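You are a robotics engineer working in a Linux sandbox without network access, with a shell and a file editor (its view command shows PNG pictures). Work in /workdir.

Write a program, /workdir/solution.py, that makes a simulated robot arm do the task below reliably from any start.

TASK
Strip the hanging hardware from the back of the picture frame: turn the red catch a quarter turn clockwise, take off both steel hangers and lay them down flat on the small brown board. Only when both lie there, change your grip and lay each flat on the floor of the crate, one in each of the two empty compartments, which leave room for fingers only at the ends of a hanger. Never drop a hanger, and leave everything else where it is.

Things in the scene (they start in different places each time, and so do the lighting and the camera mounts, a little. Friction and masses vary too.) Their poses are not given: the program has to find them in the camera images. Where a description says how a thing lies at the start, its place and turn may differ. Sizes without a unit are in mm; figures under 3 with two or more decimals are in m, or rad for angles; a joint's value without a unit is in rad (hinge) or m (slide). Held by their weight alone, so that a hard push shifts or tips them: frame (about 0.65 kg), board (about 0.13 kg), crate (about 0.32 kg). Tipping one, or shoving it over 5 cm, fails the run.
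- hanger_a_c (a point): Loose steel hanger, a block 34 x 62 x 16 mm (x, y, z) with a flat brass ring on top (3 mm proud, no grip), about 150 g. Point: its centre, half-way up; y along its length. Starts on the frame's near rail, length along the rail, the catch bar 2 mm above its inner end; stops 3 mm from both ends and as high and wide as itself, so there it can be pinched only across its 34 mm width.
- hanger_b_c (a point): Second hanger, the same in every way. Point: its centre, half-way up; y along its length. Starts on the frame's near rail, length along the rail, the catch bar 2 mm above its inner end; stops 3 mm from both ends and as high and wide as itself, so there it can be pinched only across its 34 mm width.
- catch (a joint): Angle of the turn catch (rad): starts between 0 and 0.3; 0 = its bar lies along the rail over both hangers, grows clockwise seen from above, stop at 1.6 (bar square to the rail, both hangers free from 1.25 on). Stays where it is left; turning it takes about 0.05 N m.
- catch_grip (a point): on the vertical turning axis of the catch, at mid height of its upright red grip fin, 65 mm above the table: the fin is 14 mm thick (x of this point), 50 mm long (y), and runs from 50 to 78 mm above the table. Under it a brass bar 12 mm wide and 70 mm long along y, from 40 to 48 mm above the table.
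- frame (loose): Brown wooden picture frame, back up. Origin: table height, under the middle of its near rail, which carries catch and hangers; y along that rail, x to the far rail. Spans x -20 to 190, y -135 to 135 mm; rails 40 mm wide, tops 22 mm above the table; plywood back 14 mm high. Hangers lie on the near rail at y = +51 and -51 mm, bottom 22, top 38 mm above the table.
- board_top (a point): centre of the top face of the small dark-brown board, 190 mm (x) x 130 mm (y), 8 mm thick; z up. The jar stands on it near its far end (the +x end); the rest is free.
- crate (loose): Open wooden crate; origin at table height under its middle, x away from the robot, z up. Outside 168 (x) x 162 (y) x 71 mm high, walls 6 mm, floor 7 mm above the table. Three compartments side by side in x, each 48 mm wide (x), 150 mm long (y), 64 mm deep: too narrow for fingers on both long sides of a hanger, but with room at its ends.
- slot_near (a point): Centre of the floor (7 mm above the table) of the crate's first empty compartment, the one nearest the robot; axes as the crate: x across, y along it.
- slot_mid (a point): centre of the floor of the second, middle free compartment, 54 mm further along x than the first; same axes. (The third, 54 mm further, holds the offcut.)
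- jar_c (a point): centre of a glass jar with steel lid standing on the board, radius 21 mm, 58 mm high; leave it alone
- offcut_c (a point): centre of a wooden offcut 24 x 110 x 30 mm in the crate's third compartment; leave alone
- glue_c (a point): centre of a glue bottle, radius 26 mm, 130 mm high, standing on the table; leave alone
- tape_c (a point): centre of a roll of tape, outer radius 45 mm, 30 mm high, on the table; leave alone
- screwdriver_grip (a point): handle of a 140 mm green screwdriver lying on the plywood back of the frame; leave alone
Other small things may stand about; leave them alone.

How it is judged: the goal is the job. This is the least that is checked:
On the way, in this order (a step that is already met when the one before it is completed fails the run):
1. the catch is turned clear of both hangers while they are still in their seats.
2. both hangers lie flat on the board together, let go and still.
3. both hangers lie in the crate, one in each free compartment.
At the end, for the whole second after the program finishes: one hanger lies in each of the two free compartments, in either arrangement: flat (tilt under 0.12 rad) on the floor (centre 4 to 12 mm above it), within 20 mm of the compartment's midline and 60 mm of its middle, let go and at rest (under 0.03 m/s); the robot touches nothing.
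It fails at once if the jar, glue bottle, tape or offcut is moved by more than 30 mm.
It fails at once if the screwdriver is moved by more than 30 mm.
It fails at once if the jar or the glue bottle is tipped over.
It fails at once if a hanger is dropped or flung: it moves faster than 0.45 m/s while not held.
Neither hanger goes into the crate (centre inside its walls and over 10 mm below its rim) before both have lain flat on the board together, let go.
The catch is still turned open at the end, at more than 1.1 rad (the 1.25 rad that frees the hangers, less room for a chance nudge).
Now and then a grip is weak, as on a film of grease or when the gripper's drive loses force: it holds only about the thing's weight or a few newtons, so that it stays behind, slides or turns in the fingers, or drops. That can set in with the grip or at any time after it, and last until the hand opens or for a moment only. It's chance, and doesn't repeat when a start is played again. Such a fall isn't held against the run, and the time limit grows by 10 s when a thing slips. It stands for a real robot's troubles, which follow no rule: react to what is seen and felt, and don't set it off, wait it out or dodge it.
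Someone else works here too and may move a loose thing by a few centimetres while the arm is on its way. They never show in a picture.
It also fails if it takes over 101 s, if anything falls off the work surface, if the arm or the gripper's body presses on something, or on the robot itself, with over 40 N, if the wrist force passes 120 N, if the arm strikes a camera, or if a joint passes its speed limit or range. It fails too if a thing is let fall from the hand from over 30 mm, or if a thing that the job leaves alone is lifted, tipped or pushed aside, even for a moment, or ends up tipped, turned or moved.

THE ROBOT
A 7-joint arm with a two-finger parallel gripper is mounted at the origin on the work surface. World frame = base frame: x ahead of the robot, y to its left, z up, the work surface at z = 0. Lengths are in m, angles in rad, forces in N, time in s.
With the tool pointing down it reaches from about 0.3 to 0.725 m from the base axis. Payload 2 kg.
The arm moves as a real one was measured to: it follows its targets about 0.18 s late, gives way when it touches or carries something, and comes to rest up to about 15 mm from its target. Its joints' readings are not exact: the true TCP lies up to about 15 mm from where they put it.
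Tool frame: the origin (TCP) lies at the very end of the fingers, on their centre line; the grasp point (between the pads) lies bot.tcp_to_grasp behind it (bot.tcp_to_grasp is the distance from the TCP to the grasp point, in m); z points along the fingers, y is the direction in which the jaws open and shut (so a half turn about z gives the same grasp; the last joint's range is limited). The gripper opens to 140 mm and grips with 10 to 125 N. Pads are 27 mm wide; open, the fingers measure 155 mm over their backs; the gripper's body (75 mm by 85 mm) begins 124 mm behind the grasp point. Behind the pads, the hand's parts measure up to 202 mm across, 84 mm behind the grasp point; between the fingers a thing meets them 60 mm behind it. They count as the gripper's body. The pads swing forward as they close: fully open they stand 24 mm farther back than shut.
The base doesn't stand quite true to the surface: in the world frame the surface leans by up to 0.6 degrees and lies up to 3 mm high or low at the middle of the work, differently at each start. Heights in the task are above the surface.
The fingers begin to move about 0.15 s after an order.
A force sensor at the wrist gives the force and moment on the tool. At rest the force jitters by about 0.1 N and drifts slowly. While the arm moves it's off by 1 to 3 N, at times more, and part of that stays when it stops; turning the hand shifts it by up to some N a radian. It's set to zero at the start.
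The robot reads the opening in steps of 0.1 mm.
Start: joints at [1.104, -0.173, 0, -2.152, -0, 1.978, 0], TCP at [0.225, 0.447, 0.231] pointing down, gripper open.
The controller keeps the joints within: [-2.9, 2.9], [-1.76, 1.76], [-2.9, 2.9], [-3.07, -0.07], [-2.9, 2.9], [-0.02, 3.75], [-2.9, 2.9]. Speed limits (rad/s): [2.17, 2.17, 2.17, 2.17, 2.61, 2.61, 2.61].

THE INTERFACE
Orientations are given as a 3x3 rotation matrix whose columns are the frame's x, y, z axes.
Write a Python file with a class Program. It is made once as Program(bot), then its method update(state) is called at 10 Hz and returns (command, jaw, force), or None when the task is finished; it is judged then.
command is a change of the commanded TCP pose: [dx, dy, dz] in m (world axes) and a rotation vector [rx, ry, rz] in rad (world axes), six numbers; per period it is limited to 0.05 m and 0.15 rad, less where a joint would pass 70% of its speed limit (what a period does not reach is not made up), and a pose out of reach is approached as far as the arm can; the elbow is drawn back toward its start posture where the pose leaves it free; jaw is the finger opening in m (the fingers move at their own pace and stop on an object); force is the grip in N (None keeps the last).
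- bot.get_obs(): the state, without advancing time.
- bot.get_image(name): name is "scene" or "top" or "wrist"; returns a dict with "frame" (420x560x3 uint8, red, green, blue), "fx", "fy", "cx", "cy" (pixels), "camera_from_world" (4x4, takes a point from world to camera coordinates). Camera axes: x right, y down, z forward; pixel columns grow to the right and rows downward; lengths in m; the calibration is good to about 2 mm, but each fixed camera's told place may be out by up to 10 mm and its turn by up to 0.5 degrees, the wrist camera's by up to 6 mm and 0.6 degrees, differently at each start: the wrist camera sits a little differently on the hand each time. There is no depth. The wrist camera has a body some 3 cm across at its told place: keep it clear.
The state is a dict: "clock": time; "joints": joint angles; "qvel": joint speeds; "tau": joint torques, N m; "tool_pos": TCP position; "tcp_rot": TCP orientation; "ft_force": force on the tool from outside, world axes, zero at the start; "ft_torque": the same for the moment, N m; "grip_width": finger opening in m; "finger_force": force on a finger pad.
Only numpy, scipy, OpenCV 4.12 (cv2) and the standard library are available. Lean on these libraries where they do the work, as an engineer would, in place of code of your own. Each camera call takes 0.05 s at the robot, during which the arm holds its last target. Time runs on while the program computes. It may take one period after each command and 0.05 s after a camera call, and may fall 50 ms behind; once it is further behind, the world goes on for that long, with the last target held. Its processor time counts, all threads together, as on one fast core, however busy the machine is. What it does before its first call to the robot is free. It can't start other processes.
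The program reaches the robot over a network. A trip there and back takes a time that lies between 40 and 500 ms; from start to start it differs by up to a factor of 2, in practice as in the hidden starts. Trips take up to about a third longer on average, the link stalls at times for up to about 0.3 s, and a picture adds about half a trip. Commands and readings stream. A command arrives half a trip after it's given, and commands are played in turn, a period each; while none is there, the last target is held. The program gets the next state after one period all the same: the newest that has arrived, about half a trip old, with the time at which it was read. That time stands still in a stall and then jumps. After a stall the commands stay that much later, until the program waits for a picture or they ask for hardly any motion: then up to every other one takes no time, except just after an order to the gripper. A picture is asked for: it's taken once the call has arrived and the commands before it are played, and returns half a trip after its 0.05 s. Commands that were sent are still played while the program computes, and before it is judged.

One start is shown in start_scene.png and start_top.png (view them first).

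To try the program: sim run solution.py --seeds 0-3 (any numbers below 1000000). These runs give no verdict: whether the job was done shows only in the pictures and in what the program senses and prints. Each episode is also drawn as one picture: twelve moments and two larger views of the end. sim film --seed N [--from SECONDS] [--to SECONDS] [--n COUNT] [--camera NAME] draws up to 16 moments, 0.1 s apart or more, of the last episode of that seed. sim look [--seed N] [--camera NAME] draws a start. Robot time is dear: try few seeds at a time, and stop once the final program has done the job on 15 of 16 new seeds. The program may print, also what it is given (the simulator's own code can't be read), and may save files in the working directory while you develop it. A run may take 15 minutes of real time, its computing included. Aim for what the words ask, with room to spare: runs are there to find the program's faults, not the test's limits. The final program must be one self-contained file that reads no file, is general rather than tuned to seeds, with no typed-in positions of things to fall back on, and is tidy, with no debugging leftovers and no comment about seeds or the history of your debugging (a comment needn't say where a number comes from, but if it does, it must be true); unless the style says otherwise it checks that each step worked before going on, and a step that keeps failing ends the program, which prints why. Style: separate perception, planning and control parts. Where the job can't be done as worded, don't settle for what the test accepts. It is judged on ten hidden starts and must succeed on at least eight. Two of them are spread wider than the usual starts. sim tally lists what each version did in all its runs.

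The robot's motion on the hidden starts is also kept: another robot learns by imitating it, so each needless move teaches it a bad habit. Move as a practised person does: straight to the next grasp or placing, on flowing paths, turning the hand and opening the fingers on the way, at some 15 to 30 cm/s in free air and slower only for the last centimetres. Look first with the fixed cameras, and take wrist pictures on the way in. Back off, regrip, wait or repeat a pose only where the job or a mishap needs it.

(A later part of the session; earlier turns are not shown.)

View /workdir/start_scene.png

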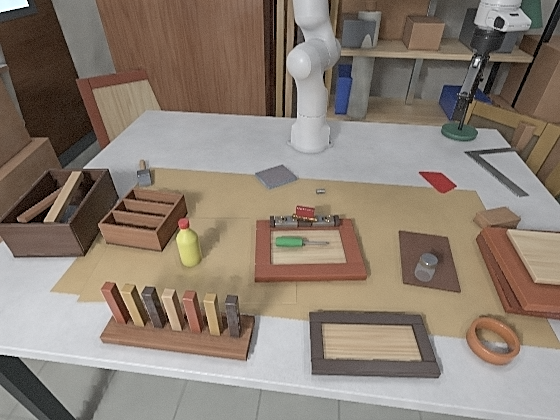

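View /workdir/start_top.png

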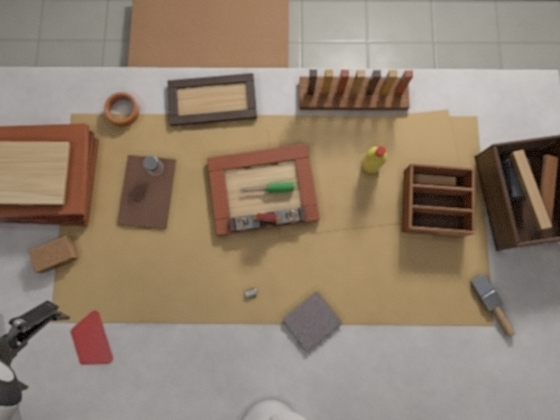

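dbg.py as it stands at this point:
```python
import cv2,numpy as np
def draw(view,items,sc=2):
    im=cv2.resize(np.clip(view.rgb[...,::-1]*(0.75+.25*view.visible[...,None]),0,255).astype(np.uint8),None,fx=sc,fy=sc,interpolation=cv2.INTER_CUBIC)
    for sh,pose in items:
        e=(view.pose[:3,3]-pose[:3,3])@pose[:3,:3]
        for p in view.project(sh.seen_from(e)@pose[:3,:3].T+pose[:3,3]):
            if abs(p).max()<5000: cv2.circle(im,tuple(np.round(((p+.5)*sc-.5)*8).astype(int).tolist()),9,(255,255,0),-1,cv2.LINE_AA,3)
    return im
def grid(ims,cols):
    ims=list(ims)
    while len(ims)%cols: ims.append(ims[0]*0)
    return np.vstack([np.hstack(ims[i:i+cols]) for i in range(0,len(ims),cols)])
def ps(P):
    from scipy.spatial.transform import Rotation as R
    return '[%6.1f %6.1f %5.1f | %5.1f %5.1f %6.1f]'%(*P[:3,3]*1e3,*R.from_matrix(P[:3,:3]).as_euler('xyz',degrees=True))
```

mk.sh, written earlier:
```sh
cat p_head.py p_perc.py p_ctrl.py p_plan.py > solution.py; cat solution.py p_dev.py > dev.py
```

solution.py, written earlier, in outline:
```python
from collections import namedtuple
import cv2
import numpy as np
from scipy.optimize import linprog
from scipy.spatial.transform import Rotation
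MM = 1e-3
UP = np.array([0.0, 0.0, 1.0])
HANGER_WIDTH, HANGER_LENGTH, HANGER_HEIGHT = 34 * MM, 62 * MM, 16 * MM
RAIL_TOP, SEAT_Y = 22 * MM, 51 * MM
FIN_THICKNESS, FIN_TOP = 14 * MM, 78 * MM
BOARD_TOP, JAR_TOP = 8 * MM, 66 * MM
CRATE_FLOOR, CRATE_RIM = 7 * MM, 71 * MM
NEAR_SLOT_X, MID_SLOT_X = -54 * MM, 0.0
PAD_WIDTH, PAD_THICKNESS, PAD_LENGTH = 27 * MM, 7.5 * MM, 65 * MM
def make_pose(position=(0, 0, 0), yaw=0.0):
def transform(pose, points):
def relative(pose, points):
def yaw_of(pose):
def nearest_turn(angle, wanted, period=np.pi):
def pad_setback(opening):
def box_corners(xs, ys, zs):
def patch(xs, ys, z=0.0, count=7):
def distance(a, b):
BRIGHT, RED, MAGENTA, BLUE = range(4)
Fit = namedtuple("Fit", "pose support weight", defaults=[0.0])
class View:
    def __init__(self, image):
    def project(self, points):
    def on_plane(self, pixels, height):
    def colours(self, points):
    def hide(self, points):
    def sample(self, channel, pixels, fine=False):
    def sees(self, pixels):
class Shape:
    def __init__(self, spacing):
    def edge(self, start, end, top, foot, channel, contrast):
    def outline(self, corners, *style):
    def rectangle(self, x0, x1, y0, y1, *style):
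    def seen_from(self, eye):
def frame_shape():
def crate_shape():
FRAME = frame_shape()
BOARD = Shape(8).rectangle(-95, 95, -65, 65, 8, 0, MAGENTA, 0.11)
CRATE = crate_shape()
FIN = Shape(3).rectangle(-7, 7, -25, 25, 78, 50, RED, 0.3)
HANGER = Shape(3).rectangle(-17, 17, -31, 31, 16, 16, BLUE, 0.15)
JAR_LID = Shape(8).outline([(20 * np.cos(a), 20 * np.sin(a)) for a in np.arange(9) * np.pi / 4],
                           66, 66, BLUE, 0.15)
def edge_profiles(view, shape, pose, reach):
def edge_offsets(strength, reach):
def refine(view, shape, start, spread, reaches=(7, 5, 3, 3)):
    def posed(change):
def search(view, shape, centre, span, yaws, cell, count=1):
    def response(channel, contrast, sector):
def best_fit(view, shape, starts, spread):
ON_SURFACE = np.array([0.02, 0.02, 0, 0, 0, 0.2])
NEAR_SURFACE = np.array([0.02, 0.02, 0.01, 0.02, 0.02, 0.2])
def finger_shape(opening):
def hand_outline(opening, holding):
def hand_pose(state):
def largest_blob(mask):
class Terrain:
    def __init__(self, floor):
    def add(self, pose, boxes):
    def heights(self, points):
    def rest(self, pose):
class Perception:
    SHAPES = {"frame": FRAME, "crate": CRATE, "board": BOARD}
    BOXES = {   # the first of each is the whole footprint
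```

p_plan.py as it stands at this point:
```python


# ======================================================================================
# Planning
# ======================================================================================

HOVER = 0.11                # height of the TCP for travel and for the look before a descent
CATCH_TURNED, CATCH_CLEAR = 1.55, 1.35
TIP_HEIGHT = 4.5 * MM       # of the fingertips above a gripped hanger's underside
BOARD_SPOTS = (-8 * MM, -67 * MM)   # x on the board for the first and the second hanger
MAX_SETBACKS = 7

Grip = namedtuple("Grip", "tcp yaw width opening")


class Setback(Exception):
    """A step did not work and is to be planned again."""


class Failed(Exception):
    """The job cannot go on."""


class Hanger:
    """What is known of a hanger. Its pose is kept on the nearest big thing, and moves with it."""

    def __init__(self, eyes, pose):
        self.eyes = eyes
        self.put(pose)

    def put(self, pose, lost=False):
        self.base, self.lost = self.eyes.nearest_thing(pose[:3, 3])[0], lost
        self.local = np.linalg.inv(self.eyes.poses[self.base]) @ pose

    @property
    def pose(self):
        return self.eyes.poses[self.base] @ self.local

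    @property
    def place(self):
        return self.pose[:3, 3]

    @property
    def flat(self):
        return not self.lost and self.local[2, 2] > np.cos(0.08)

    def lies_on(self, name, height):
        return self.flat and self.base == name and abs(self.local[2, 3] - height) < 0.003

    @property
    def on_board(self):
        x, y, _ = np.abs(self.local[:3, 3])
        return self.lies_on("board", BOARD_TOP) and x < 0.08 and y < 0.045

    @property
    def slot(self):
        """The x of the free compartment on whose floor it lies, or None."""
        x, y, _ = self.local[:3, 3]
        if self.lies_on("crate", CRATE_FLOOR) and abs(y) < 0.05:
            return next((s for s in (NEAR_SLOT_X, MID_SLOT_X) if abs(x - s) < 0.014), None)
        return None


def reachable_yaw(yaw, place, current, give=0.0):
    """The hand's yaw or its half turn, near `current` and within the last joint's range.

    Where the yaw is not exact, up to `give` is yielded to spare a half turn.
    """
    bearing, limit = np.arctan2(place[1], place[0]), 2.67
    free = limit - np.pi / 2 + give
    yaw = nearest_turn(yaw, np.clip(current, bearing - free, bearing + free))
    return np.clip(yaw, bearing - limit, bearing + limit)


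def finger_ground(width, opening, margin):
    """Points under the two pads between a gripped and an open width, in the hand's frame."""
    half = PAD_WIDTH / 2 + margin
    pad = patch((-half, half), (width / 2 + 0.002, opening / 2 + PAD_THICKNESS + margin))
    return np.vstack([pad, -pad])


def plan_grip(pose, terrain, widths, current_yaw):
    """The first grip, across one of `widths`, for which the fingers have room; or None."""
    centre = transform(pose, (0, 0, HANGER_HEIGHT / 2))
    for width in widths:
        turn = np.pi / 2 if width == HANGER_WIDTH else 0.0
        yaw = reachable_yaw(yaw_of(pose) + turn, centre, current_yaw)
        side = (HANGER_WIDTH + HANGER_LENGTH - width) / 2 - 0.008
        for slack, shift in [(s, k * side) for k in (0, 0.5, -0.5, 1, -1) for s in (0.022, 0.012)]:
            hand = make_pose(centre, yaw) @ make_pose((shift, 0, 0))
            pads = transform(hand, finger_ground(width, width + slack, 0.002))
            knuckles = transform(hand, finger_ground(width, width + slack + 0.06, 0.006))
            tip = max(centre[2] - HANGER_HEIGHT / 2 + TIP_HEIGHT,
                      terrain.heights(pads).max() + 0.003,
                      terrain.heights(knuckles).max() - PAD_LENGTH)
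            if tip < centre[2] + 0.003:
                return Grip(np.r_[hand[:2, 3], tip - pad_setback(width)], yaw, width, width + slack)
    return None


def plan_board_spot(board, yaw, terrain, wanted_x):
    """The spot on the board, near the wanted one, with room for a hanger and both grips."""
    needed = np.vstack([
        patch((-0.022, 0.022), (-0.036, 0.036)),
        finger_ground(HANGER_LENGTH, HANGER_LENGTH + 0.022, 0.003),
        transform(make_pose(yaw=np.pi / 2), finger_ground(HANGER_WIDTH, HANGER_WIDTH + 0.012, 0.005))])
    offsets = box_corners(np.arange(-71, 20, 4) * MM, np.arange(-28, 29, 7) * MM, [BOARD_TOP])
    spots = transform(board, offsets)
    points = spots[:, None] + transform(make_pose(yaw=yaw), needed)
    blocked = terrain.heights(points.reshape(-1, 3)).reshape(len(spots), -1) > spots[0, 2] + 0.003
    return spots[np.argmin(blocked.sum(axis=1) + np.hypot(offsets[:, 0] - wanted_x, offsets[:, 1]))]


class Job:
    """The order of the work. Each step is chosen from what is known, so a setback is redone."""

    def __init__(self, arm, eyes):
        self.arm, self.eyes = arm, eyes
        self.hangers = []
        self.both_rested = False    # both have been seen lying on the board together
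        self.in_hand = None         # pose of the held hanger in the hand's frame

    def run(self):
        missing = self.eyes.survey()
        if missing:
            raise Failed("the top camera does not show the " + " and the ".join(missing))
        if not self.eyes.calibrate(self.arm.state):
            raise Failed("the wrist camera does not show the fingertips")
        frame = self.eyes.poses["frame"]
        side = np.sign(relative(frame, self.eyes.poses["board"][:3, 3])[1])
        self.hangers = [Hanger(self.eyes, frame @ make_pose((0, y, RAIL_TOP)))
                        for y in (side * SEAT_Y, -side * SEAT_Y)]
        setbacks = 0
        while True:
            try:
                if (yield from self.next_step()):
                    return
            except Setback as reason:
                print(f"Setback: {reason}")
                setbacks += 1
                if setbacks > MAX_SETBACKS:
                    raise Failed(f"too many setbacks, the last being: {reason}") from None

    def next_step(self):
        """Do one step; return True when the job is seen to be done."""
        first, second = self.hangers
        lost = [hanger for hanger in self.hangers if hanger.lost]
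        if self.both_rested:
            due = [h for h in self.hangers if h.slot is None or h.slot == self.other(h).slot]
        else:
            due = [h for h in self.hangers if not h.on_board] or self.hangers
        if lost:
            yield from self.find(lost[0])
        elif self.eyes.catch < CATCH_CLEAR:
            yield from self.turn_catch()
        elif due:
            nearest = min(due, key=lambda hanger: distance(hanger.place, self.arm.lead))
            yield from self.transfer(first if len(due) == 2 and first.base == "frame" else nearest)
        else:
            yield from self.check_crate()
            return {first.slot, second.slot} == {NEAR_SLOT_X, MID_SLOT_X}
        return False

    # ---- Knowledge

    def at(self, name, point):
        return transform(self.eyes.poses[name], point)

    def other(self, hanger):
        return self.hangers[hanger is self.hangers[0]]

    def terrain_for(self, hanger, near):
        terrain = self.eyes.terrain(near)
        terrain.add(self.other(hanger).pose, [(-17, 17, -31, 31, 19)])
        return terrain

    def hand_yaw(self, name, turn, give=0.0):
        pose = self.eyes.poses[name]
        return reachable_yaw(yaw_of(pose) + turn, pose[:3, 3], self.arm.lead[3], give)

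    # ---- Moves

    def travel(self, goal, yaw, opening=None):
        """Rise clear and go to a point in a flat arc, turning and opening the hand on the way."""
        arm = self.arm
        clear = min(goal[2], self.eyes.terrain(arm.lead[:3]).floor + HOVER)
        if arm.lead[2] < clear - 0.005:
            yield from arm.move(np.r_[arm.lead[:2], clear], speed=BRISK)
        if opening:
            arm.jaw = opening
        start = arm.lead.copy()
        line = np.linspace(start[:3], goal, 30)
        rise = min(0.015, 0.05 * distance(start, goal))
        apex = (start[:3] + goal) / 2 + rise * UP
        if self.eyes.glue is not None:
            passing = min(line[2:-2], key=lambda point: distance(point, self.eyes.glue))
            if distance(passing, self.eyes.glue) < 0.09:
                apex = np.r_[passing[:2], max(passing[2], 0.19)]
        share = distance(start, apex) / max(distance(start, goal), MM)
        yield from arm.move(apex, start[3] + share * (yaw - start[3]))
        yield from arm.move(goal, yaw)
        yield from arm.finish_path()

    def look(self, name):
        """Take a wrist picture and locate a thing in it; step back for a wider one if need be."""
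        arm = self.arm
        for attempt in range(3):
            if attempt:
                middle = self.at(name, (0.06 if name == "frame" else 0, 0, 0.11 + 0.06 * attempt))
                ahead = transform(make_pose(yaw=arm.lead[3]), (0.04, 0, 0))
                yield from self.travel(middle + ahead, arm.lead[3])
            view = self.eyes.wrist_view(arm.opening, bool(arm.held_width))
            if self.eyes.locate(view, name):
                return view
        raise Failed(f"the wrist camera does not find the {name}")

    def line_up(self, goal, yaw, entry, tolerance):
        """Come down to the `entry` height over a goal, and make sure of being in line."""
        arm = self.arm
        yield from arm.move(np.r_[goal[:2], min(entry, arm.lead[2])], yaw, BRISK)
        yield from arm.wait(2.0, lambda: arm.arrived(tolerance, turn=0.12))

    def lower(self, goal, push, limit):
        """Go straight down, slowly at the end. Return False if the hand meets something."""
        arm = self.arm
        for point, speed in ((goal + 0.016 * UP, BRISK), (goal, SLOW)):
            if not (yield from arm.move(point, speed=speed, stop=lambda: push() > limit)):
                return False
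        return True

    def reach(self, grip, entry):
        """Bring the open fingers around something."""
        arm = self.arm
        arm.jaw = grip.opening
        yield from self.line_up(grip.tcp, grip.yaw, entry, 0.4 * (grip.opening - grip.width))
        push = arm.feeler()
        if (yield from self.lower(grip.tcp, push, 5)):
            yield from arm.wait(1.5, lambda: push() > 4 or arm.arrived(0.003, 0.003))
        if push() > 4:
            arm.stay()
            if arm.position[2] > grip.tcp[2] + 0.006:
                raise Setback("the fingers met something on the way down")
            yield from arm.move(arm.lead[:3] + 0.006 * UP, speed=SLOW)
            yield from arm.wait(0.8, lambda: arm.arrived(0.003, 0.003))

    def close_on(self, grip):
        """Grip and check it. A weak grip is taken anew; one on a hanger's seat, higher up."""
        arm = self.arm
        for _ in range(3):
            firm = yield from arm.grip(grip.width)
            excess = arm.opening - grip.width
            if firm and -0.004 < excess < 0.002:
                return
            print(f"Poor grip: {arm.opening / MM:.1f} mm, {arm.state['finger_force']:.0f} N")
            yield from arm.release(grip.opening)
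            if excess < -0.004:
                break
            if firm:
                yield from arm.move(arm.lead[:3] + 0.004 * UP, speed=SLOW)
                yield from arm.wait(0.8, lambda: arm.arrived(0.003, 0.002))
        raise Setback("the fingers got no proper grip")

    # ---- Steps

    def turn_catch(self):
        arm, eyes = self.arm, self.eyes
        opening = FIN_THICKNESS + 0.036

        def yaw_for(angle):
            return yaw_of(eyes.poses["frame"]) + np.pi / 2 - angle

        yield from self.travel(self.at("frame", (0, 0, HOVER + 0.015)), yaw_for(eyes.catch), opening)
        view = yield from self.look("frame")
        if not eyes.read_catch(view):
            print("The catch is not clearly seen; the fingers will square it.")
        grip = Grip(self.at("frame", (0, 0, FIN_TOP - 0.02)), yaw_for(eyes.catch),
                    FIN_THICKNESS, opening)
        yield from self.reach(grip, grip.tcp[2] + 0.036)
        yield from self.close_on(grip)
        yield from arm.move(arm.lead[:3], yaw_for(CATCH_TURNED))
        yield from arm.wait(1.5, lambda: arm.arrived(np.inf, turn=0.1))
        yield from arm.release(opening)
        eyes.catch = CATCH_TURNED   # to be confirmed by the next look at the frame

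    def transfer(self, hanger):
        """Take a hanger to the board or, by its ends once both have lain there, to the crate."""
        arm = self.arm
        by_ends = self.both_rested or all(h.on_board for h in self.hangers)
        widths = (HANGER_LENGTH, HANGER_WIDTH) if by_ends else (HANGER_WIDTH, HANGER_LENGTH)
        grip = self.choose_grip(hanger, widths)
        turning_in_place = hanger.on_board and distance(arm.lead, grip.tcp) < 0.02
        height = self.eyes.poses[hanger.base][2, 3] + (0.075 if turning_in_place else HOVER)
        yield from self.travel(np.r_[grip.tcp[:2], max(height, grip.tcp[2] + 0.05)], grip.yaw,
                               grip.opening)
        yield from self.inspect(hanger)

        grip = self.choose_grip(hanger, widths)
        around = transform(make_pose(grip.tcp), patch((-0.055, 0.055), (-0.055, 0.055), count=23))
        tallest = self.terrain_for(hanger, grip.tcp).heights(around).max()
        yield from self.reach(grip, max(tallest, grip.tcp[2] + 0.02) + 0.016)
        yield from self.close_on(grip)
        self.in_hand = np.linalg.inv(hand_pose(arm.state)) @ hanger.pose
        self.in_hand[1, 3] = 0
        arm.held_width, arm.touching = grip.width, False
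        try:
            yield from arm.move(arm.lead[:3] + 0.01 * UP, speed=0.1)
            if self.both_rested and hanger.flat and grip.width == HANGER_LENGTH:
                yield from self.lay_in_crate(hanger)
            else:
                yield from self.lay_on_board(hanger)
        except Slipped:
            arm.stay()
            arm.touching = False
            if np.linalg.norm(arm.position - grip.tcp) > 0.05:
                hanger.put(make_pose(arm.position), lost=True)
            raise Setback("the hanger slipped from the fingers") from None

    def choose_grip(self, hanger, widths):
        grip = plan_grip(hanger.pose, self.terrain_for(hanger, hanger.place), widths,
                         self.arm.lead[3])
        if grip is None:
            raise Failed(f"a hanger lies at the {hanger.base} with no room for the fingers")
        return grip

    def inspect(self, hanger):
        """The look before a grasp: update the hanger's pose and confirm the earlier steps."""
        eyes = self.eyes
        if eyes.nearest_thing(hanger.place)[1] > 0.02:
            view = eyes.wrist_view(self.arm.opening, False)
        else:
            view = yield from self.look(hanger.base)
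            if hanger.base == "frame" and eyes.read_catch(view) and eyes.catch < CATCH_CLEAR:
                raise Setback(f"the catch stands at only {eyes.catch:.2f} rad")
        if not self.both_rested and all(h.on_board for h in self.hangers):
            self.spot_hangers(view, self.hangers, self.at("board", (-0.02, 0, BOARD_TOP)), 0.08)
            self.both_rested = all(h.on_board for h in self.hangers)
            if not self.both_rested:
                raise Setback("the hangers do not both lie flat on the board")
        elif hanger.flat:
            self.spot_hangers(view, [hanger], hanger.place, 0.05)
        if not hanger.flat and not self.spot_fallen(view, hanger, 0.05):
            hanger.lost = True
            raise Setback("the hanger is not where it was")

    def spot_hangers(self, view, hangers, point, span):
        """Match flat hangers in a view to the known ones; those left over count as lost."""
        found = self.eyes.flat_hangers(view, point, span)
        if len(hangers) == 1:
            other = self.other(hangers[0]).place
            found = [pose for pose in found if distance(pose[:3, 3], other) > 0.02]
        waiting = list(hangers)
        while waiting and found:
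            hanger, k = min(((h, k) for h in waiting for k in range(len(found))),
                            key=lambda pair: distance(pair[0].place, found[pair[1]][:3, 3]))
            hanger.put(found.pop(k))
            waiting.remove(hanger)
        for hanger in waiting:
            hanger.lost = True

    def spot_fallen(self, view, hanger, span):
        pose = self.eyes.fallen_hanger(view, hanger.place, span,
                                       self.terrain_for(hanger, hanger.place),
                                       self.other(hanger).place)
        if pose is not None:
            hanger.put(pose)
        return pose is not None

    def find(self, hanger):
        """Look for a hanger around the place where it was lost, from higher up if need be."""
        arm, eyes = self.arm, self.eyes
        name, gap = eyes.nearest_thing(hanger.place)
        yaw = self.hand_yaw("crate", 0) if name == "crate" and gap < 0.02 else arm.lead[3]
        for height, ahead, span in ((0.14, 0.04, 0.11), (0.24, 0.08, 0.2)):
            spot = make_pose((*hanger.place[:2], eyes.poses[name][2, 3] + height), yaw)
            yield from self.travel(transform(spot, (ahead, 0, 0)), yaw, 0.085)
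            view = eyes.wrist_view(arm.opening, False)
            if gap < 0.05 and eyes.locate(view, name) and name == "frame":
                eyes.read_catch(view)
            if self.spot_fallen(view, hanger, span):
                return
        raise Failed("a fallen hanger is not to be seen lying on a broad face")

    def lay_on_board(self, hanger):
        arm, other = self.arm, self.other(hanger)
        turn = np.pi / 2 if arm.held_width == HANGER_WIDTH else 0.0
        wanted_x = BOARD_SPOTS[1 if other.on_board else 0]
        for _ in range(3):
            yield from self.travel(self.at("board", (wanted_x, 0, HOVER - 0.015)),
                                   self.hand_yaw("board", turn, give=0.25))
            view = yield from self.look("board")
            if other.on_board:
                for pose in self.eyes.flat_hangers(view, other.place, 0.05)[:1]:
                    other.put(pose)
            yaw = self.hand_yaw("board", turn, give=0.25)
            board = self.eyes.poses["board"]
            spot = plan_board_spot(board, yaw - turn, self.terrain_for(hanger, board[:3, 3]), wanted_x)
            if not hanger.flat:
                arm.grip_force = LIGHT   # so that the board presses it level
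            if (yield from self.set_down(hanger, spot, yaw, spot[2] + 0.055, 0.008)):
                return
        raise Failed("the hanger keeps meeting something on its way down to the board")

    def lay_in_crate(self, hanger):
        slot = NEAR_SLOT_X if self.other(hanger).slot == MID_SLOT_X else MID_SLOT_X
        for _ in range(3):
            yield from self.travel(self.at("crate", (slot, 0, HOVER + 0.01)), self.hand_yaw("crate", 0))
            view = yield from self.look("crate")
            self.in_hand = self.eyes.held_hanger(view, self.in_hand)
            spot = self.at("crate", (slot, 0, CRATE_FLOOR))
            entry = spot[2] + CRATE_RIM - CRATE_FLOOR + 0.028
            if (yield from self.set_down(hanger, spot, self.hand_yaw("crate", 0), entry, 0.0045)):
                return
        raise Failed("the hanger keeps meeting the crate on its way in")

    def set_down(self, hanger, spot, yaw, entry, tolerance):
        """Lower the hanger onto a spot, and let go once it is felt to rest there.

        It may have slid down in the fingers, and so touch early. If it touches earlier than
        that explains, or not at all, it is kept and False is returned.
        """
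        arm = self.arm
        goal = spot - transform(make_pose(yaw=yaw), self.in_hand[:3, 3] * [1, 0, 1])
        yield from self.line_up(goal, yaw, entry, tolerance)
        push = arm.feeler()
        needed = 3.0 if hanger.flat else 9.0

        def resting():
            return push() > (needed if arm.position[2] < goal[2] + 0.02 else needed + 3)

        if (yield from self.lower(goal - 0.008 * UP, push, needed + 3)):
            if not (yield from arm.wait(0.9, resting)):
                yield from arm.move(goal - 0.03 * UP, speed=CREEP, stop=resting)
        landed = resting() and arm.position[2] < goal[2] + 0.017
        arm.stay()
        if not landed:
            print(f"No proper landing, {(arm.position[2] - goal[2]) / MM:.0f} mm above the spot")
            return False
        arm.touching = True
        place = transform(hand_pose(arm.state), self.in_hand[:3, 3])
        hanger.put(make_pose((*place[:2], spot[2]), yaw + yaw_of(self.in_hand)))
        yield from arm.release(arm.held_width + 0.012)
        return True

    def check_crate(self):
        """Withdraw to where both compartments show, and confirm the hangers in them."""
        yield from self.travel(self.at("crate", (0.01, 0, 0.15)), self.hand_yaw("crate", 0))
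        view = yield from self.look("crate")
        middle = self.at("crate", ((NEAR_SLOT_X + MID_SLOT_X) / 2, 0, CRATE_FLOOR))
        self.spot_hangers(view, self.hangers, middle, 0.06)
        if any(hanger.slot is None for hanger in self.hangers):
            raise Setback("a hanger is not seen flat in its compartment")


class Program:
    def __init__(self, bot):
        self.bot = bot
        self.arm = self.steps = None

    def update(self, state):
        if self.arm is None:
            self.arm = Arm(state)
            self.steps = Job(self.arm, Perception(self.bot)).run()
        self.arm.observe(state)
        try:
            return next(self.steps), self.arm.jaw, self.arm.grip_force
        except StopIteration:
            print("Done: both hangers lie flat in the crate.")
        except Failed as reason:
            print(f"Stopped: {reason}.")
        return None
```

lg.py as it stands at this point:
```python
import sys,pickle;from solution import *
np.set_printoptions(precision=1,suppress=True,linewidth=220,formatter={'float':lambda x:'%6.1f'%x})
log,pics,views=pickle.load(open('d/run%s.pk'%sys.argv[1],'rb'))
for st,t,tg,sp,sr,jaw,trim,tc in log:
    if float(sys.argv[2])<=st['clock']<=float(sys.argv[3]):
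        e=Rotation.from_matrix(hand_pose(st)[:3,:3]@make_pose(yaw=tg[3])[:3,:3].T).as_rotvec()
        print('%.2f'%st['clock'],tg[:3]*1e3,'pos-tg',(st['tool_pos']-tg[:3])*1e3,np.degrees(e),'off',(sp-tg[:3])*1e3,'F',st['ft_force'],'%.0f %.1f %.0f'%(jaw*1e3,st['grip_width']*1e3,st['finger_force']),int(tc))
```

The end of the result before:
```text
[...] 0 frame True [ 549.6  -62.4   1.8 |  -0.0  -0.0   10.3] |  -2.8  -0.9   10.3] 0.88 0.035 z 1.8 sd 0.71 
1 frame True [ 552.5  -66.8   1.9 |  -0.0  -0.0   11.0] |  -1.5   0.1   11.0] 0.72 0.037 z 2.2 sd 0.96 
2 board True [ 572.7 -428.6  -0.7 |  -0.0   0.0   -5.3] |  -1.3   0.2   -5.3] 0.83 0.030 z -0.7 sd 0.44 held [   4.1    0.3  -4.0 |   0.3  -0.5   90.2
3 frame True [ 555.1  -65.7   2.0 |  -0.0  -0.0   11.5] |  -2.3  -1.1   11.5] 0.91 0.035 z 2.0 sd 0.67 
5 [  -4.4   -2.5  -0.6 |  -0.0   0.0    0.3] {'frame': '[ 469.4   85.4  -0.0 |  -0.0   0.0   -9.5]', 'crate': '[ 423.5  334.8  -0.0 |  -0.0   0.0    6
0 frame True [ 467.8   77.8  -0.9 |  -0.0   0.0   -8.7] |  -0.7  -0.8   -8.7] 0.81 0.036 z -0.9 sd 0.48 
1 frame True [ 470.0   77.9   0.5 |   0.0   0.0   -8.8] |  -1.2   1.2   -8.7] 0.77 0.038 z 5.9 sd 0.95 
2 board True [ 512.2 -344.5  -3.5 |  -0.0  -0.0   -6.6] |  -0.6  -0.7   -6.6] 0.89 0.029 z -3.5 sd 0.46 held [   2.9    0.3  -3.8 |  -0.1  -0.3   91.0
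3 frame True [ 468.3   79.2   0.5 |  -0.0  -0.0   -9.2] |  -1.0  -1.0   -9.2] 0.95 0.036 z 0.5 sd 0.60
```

```bash
cd /workdir; sed -i 's/TIP_HEIGHT = 4.5 \* MM  /TIP_HEIGHT = 5.0 * MM  /' p_plan.py; sh mk.sh; sim run dev.py --seeds 2-5 | grep -v "^ *0.0 "
```

```text
seed 2: ran (10.24 s, 0.16 s of it while the program computed)
  peaks (forces smoothed over 0.04 s; joint_speed as a share of its limit): {'wrist_N': 6.41, 'joint_speed': 0.52}
  printed:
      2.6   locate frame True [467.7  77.4  -1.1] -0.151 z -1.1 sup 0.80
      4.5   gripped [ 0.2  0.1 -1. ] 12.4 catch 0.23
      8.6   locate frame True [4.70e+02 7.75e+01 2.00e-01] -0.153 z 4.8 sup 0.77
      8.6 Traceback (most recent call last):
      File "/workdir/dev.py", line 1275, in update
        try: r=super().update(st)
               ~~~~~~~~~~~~~~^^^^
      File "/workdir/dev.py", line 1250, in update
        return next(self.steps), self.arm.jaw, self.arm.grip_force
               ~~~~^^^^^^^^^^^^
      File "/workdir/dev.py", line 921, in run
        if (yield from self.next_step()):
            ^^^^^^^^^^^^^^^^^^^^^^^^^^^
      File "/workdir/dev.py", line 943, in next_step
        yield from self.transfer(first if len(due) == 2 and first.base == "frame" else nearest)
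      File "/workdir/dev.py", line 1080, in transfer
        yield from self.inspect(hanger)
      File "/workdir/dev.py", line 1125, in inspect
        self.spot_hangers(view, [hanger], hanger.place, 0.05)
        ~~~~~~~~~~~~~~~~~^^^^^^^^^^^^^^^^^^^^^^^^^^^^^^^^^^^^
      File "/workdir/dev.py", line 1132, in spot_hangers
        found = self.eyes.flat_hangers(view, point, span)
      File "/workdir/dev.py", line 545, in flat_hangers
        for pose, support in sorted(fits, key=lambda fit: -fit.support):
            ^^^^^^^^^^^^^
    ValueError: too many values to unpack (expected 2)
    
      8.6 saved run 8
seed 3: ran (10.32 s, 0.22 s of it while the program computed)
  peaks (forces smoothed over 0.04 s; joint_speed as a share of its limit): {'wrist_N': 7.58, 'joint_speed': 0.46}
  printed:
      3.1   locate frame True [ 461.  -106.8   -2.6] 0.037 z -2.6 sup 0.86
      4.9   gripped [-0.6 -0.7 -1.6] 12.3 catch 0.23
      8.8   locate frame True [ 461.  -107.    -2.8] 0.039 z -3.1 sup 0.86
      8.8 Traceback (most recent call last):
      File "/workdir/dev.py", line 1275, in update
        try: r=super().update(st)
               ~~~~~~~~~~~~~~^^^^
      File "/workdir/dev.py", line 1250, in update
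        return next(self.steps), self.arm.jaw, self.arm.grip_force
               ~~~~^^^^^^^^^^^^
      File "/workdir/dev.py", line 921, in run
        if (yield from self.next_step()):
            ^^^^^^^^^^^^^^^^^^^^^^^^^^^
      File "/workdir/dev.py", line 943, in next_step
        yield from self.transfer(first if len(due) == 2 and first.base == "frame" else nearest)
      File "/workdir/dev.py", line 1080, in transfer
        yield from self.inspect(hanger)
      File "/workdir/dev.py", line 1125, in inspect
        self.spot_hangers(view, [hanger], hanger.place, 0.05)
        ~~~~~~~~~~~~~~~~~^^^^^^^^^^^^^^^^^^^^^^^^^^^^^^^^^^^^
      File "/workdir/dev.py", line 1132, in spot_hangers
        found = self.eyes.flat_hangers(view, point, span)
      File "/workdir/dev.py", line 545, in flat_hangers
        for pose, support in sorted(fits, key=lambda fit: -fit.support):
            ^^^^^^^^^^^^^
    ValueError: too many values to unpack (expected 2)
    
      8.8 saved run 6
seed 4: ran (11.44 s, 0.16 s of it while the program computed)
  peaks (forces smoothed over 0.04 s; joint_speed as a share of its limit): {'wrist_N': 4.17, 'joint_speed': 0.51}
  printed:
      3.2   locate frame True [ 571.1 -117.4    2.5] -0.167 z 2.5 sup 0.93
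      5.7   gripped [ 1.1  1.3 -1.4] 12.4 catch 0.34
      9.8   locate frame True [ 570.1 -120.4    2.8] -0.16 z 3.8 sup 0.75
      9.8 Traceback (most recent call last):
      File "/workdir/dev.py", line 1275, in update
        try: r=super().update(st)
               ~~~~~~~~~~~~~~^^^^
      File "/workdir/dev.py", line 1250, in update
        return next(self.steps), self.arm.jaw, self.arm.grip_force
               ~~~~^^^^^^^^^^^^
      File "/workdir/dev.py", line 921, in run
        if (yield from self.next_step()):
            ^^^^^^^^^^^^^^^^^^^^^^^^^^^
      File "/workdir/dev.py", line 943, in next_step
        yield from self.transfer(first if len(due) == 2 and first.base == "frame" else nearest)
      File "/workdir/dev.py", line 1080, in transfer
        yield from self.inspect(hanger)
      File "/workdir/dev.py", line 1125, in inspect
        self.spot_hangers(view, [hanger], hanger.place, 0.05)
        ~~~~~~~~~~~~~~~~~^^^^^^^^^^^^^^^^^^^^^^^^^^^^^^^^^^^^
      File "/workdir/dev.py", line 1132, in spot_hangers
        found = self.eyes.flat_hangers(view, point, span)
      File "/workdir/dev.py", line 545, in flat_hangers
        for pose, support in sorted(fits, key=lambda fit: -fit.support):
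            ^^^^^^^^^^^^^
    ValueError: too many values to unpack (expected 2)
    
      9.8 saved run 9
seed 5: ran (10.33 s, 0.16 s of it while the program computed)
  peaks (forces smoothed over 0.04 s; joint_speed as a share of its limit): {'wrist_N': 5.25, 'joint_speed': 0.48}
  printed:
      2.6   locate frame True [ 4.848e+02  1.177e+02 -1.000e-01] -0.079 z -0.1 sup 0.81
      4.6   gripped [ 0.4  0.4 -1.9] 12.4 catch 0.29
      8.6   locate frame True [486.8 118.4   0.8] -0.085 z 2.2 sup 0.79
      8.6 Traceback (most recent call last):
      File "/workdir/dev.py", line 1275, in update
        try: r=super().update(st)
               ~~~~~~~~~~~~~~^^^^
      File "/workdir/dev.py", line 1250, in update
        return next(self.steps), self.arm.jaw, self.arm.grip_force
               ~~~~^^^^^^^^^^^^
      File "/workdir/dev.py", line 921, in run
        if (yield from self.next_step()):
            ^^^^^^^^^^^^^^^^^^^^^^^^^^^
      File "/workdir/dev.py", line 943, in next_step
        yield from self.transfer(first if len(due) == 2 and first.base == "frame" else nearest)
      File "/workdir/dev.py", line 1080, in transfer
        yield from self.inspect(hanger)
      File "/workdir/dev.py", line 1125, in inspect
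        self.spot_hangers(view, [hanger], hanger.place, 0.05)
        ~~~~~~~~~~~~~~~~~^^^^^^^^^^^^^^^^^^^^^^^^^^^^^^^^^^^^
      File "/workdir/dev.py", line 1132, in spot_hangers
        found = self.eyes.flat_hangers(view, point, span)
      File "/workdir/dev.py", line 545, in flat_hangers
        for pose, support in sorted(fits, key=lambda fit: -fit.support):
            ^^^^^^^^^^^^^
    ValueError: too many values to unpack (expected 2)
    
      8.6 saved run 7
seed 2 drawn, picture: /workdir/pics/film_15_2.png
seed 3 drawn, picture: /workdir/pics/film_15_3.png
seed 4 drawn, picture: /workdir/pics/film_15_4.png
seed 5 drawn, picture: /workdir/pics/film_15_5.png
4 run
```

```bash
cd /workdir; sed -i 's/for pose, support in sorted(fits/for pose, support, _ in sorted(fits/' p_perc.py; sh mk.sh; cat > rp2.py <<'E'
import sys,pickle,time;from solution import *;from dbg import *
class B:
    def get_image(s,n): return s.im
for k in sys.argv[1].split(','):
  log,pics,views=pickle.load(open('d/run%s.pk'%k,'rb'));b=B();e=Perception(b)
  b.im=[p for p in pics if p['name']=='top'][0];e.survey();b.im=[p for p in pics if p['name']=='wrist'][0];e.calibrate(log[0][0])
  for n,(i,name,pose,hand,p) in enumerate(views):
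    st=min((l[0] for l in log),key=lambda s:abs(s['clock']-pics[i]['t']));b.im=pics[i];hold=st['finger_force']>10
    v=e.wrist_view(st['grip_width'],hold);r=e.locate(v,name);P=e.poses[name];I=np.linalg.inv(P)
    if name=='frame':e.read_catch(v)
    c=transform(P,{'frame':(0,0,.022),'board':(-.02,0,.008),'crate':(-.027,0,.007)}[name]);t=time.process_time();H=e.flat_hangers(v,c,.08);t1=time.process_time()
    T=e.terrain(c);f=e.fallen_hanger(v,c,.11,T,np.zeros(3));t2=time.process_time()
    print(n,name,'%.2f %.2f'%(t1-t,t2-t1),[ps(I@h)+'%.2f'%refine(v,HANGER,h,ON_SURFACE).support for h in H],'F',f is not None and ps(I@f))
    for h in H:
        g=plan_grip(h,T,(HANGER_LENGTH,HANGER_WIDTH),0.8);print('     ',g and (np.round(relative(h,g.tcp)*1e3,1),g.width,g.opening))
    if name=='board':
        for h in H[:1]:T.add(h,[(-17,17,-31,31,19)])
        t=time.process_time();print('     spot',relative(P,plan_board_spot(P,yaw_of(P),T,BOARD_SPOTS[len(H)>0])).round(3),time.process_time()-t)
E
python3 rp2.py 1,0 && sim run dev.py --seeds 2 | grep -v "^ *0.0 "
```

```text
0 frame 0.02 0.14 ['[  -1.6  -50.2  22.0 |  -0.0  -0.0 -180.0]0.91', '[  -0.9   66.3  22.0 |  -0.0  -0.0 -179.8]0.81'] F [  -1.6  -50.2  22.0 |  -0.0  -0.0 -179.9]
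      (array([-0. ,  0. ,  4.4]), 0.034, 0.056)
      (array([ 0. , -0. ,  4.4]), 0.034, 0.056)
1 frame 0.02 0.14 ['[  -0.8  -50.1  22.0 |  -0.0   0.0  180.0]0.89', '[  -0.1   51.6  22.0 |  -0.0   0.0 -179.8]0.85'] F [  -0.8  -50.1  22.0 |  -0.0   0.0  180.0]
      (array([-0. ,  0. ,  4.4]), 0.034, 0.056)
      (array([-0. ,  0. ,  4.4]), 0.034, 0.056)
2 board 0.02 0.06 [] F [  65.0   33.0  66.0 |  -0.0  -0.0  145.8]
     spot [-0.007 -0.     0.008] 0.009362180000000109
3 frame 0.02 0.11 ['[  -0.6  -18.1  22.0 |  -0.0   0.0 -179.6]0.69', '[  -0.4  -50.4  22.0 |  -0.0   0.0 -179.7]0.83'] F [  -0.4  -50.5  22.0 |  -0.0   0.0 -179.7]
      (array([ 0. , 11.5,  4.4]), 0.034, 0.056)
      (array([-0. ,  0. ,  4.4]), 0.034, 0.056)
4 board 0.02 0.12 ['[  -7.2   -1.2   8.0 |   0.0  -0.0 -179.6]0.90'] F [  -7.2   -1.2   8.0 |  -0.0   0.0    0.4]
      (array([ 0. , -0. ,  1.7]), 0.062, 0.08399999999999999)
     spot [-0.067  0.     0.008] 0.009815720000000194
5 board 0.02 0.09 ['[  -6.8   -0.4   8.0 |   0.0   0.0 -179.1]0.71', '[ -62.4    1.5   8.0 |   0.0   0.0  179.3]0.85'] F [ -62.4    1.5   8.0 |   0.0   0.0  179.3]
      (array([0. , 0. , 1.7]), 0.062, 0.08399999999999999)
      (array([0. , 0. , 1.7]), 0.062, 0.08399999999999999)
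     spot [-0.067 -0.     0.008] 0.009659960000000023
6 crate 0.02 0.05 [] F False
7 board 0.02 0.08 ['[  -5.9   -1.5   8.0 |  -0.0   0.0 -179.5]0.82'] F [  -5.9   -1.5   8.0 |  -0.0   0.0 -179.6]
      (array([ 0. , -0. ,  1.7]), 0.062, 0.08399999999999999)
     spot [-0.067  0.     0.008] 0.009710220000000103
8 crate 0.02 0.10 ['[ -48.0    4.0   7.0 |   0.0  -0.0    1.7]0.68'] F [ -48.0    4.0   7.0 |   0.0  -0.0    1.6]
      (array([0. , 0. , 1.7]), 0.062, 0.08399999999999999)
9 crate 0.02 0.09 [] F [ -48.0    4.4   7.0 |   0.0  -0.0    1.5]
0 frame 0.02 0.11 ['[  -2.1   66.2  22.0 |   0.0   0.0   -1.1]0.80'] F [  -2.1   66.2  22.0 |   0.0   0.0   -1.1]
      (array([0. , 0. , 4.4]), 0.034, 0.056)
1 frame 0.02 0.14 ['[  -1.0  -34.1  22.0 |   0.0  -0.0   -0.2]0.70', '[  -1.9   58.7  22.0 |   0.0  -0.0    0.2]1.00'] F [  -3.2   62.1  30.8 |  15.9  -0.6    2.3]
      (array([ 0. , -0. ,  4.4]), 0.034, 0.056)
      (array([-0. , -0. ,  4.4]), 0.034, 0.056)
2 board 0.02 0.05 [] F False
     spot [-0.007 -0.     0.008] 0.008983429999999792
3 frame 0.02 0.10 ['[  -1.0   51.1  22.0 |   0.0   0.0   -0.1]0.79'] F [  -1.1   51.1  22.0 |   0.0   0.0   -0.1]
      (array([0. , 0. , 4.4]), 0.034, 0.056)
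4 board 0.02 0.12 ['[  -4.5   -1.1   8.0 |  -0.0   0.0 -179.2]0.85'] F [  -4.5   -1.1   8.0 |  -0.0   0.0 -179.1]
      (array([-0. ,  0. ,  1.7]), 0.062, 0.08399999999999999)
     spot [-0.067  0.     0.008] 0.0091439499999999
5 board 0.02 0.11 ['[  -6.3    0.3   8.0 |   0.0   0.0 -179.1]0.94', '[ -64.4   -2.2   8.0 |  -0.0  -0.0 -179.9]0.94'] F [  -6.3    0.3   8.0 |   0.0   0.0 -179.1]
      (array([ 0. , -0. ,  1.7]), 0.062, 0.08399999999999999)
      (array([-0. ,  0. ,  1.7]), 0.062, 0.08399999999999999)
     spot [-0.067  0.     0.008] 0.00978091999999986
6 crate 0.02 0.06 [] F False
seed 2: ran (49.93 s, 0.13 s of it while the program computed)
  peaks (forces smoothed over 0.04 s; joint_speed as a share of its limit): {'wrist_N': 16.24, 'joint_speed': 0.52}
  printed:
      2.5   locate frame True [468.3  77.7  -0. ] -0.151 z -0.0 sup 0.84
      4.5   gripped [ 0.2  0.2 -1. ] 12.3 catch 0.22
      8.7   locate frame True [4.699e+02 7.660e+01 4.000e-01] -0.153 z 3.5 sup 0.74
      8.7     hanger frame [ -0.9 -51.8  22. ] yaw 0.01 tilt 0.00 
     10.8   gripped [ 0.5 -0.8  0.1] 32.0 catch 1.53
     13.1   locate board True [ 513.5 -344.7   -3.2] -0.114 z -3.2 sup 0.88
     15.0     hanger board [-6.  -0.1  8. ] yaw 0.00 tilt 0.00 
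     15.4   set True [ 1.5 -0.1  1.4] inhand [ 0.7  0.  -4.4]
     18.2   locate frame True [469.1  79.2   0.5] -0.159 z 0.5 sup 0.94
     18.2     hanger frame [ 0.1 50.7 22. ] yaw 0.01 tilt 0.00 
     20.5   gripped [ 1.4 -1.5 -1.3] 32.2 catch 1.55
     23.2   locate board True [ 513.5 -342.9   -3.4] -0.115 z -4.1 sup 0.83
     23.2     hanger board [-5.8 -0.2  8. ] yaw 0.02 tilt 0.00 
     24.9     hanger board [-67.8  -0.2   8. ] yaw 0.00 tilt 0.00 
     25.3   set True [ 1.  -0.6  0.6] inhand [ 1.2  0.  -3.1]
     27.5   locate board True [ 515.3 -343.6   -3.5] -0.111 z -4.6 sup 1.00
     27.5     hanger board [-68.2  -0.8   8. ] yaw 0.01 tilt 0.00 
     27.5     hanger board [-7.1  0.2  8. ] yaw 0.02 tilt 0.00 
     29.5   gripped [0.6 0.  0.2] 60.5 catch 1.55
     33.0   locate crate True [421.9 328.1   1.4] 0.122 z 1.4 sup 0.97
     34.9     hanger crate [1.5 0.7 7. ] yaw 0.02 tilt 0.00 
     35.3   set True [ 2.7  1.9 -0.5] inhand [-0.4 -0.  -1.9]
     38.6   locate board True [ 512.7 -345.9   -3.9] -0.114 z -4.3 sup 0.89
     38.6     hanger board [-5.7  0.4  8. ] yaw 0.02 tilt 0.00 
     40.9   gripped [ 1.6 -3.4  0.5] 60.3 catch 1.55
     44.4   locate crate True [420.7 329.1   1.2] 0.119 z 0.5 sup 0.96
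     46.4     hanger crate [-52.2   0.6   7. ] yaw 0.00 tilt 0.00 
     46.8   set True [ 2.5  1.4 -1.3] inhand [-1.9  0.  -2.2]
     48.2   locate crate True [422.8 327.1   1.4] 0.12 z 1.8 sup 0.96
     48.2     hanger crate [ 3.5 -0.6  7. ] yaw 0.01 tilt 0.00 
     48.2     hanger crate [ 3.3 36.9  7. ] yaw 0.00 tilt 0.00 
     48.2 Stopped: a hanger lies at the crate with no room for the fingers.
     48.2 saved run 10
seed 2 drawn, picture: /workdir/pics/film_16_2.png
1 run
```

```bash
cd /workdir; cat > t9.py <<'E'
import pickle;from solution import *;from dbg import *
ims=[]
for k,n,sl in((1,9,np.s_[70:270,150:400]),(10,9,np.s_[60:260,130:380]),(0,1,np.s_[100:300,130:380]),(1,3,np.s_[120:320,130:380])):
    log,pics,views=pickle.load(open('d/run%s.pk'%k,'rb'));v=View(pics[views[n][0]]);ims+=[v.rgb[sl][...,::-1]]+[np.dstack([c]*3)[sl] for c in(v.ratios[BLUE]*200+200,v.differences[BLUE]*200+200)]
cv2.imwrite('m.png',cv2.resize(grid(ims,3).clip(0,255).astype(np.uint8),None,fx=2.2,fy=2.2,interpolation=cv2.INTER_NEAREST))
E
python3 t9.py
```

View /workdir/m.png

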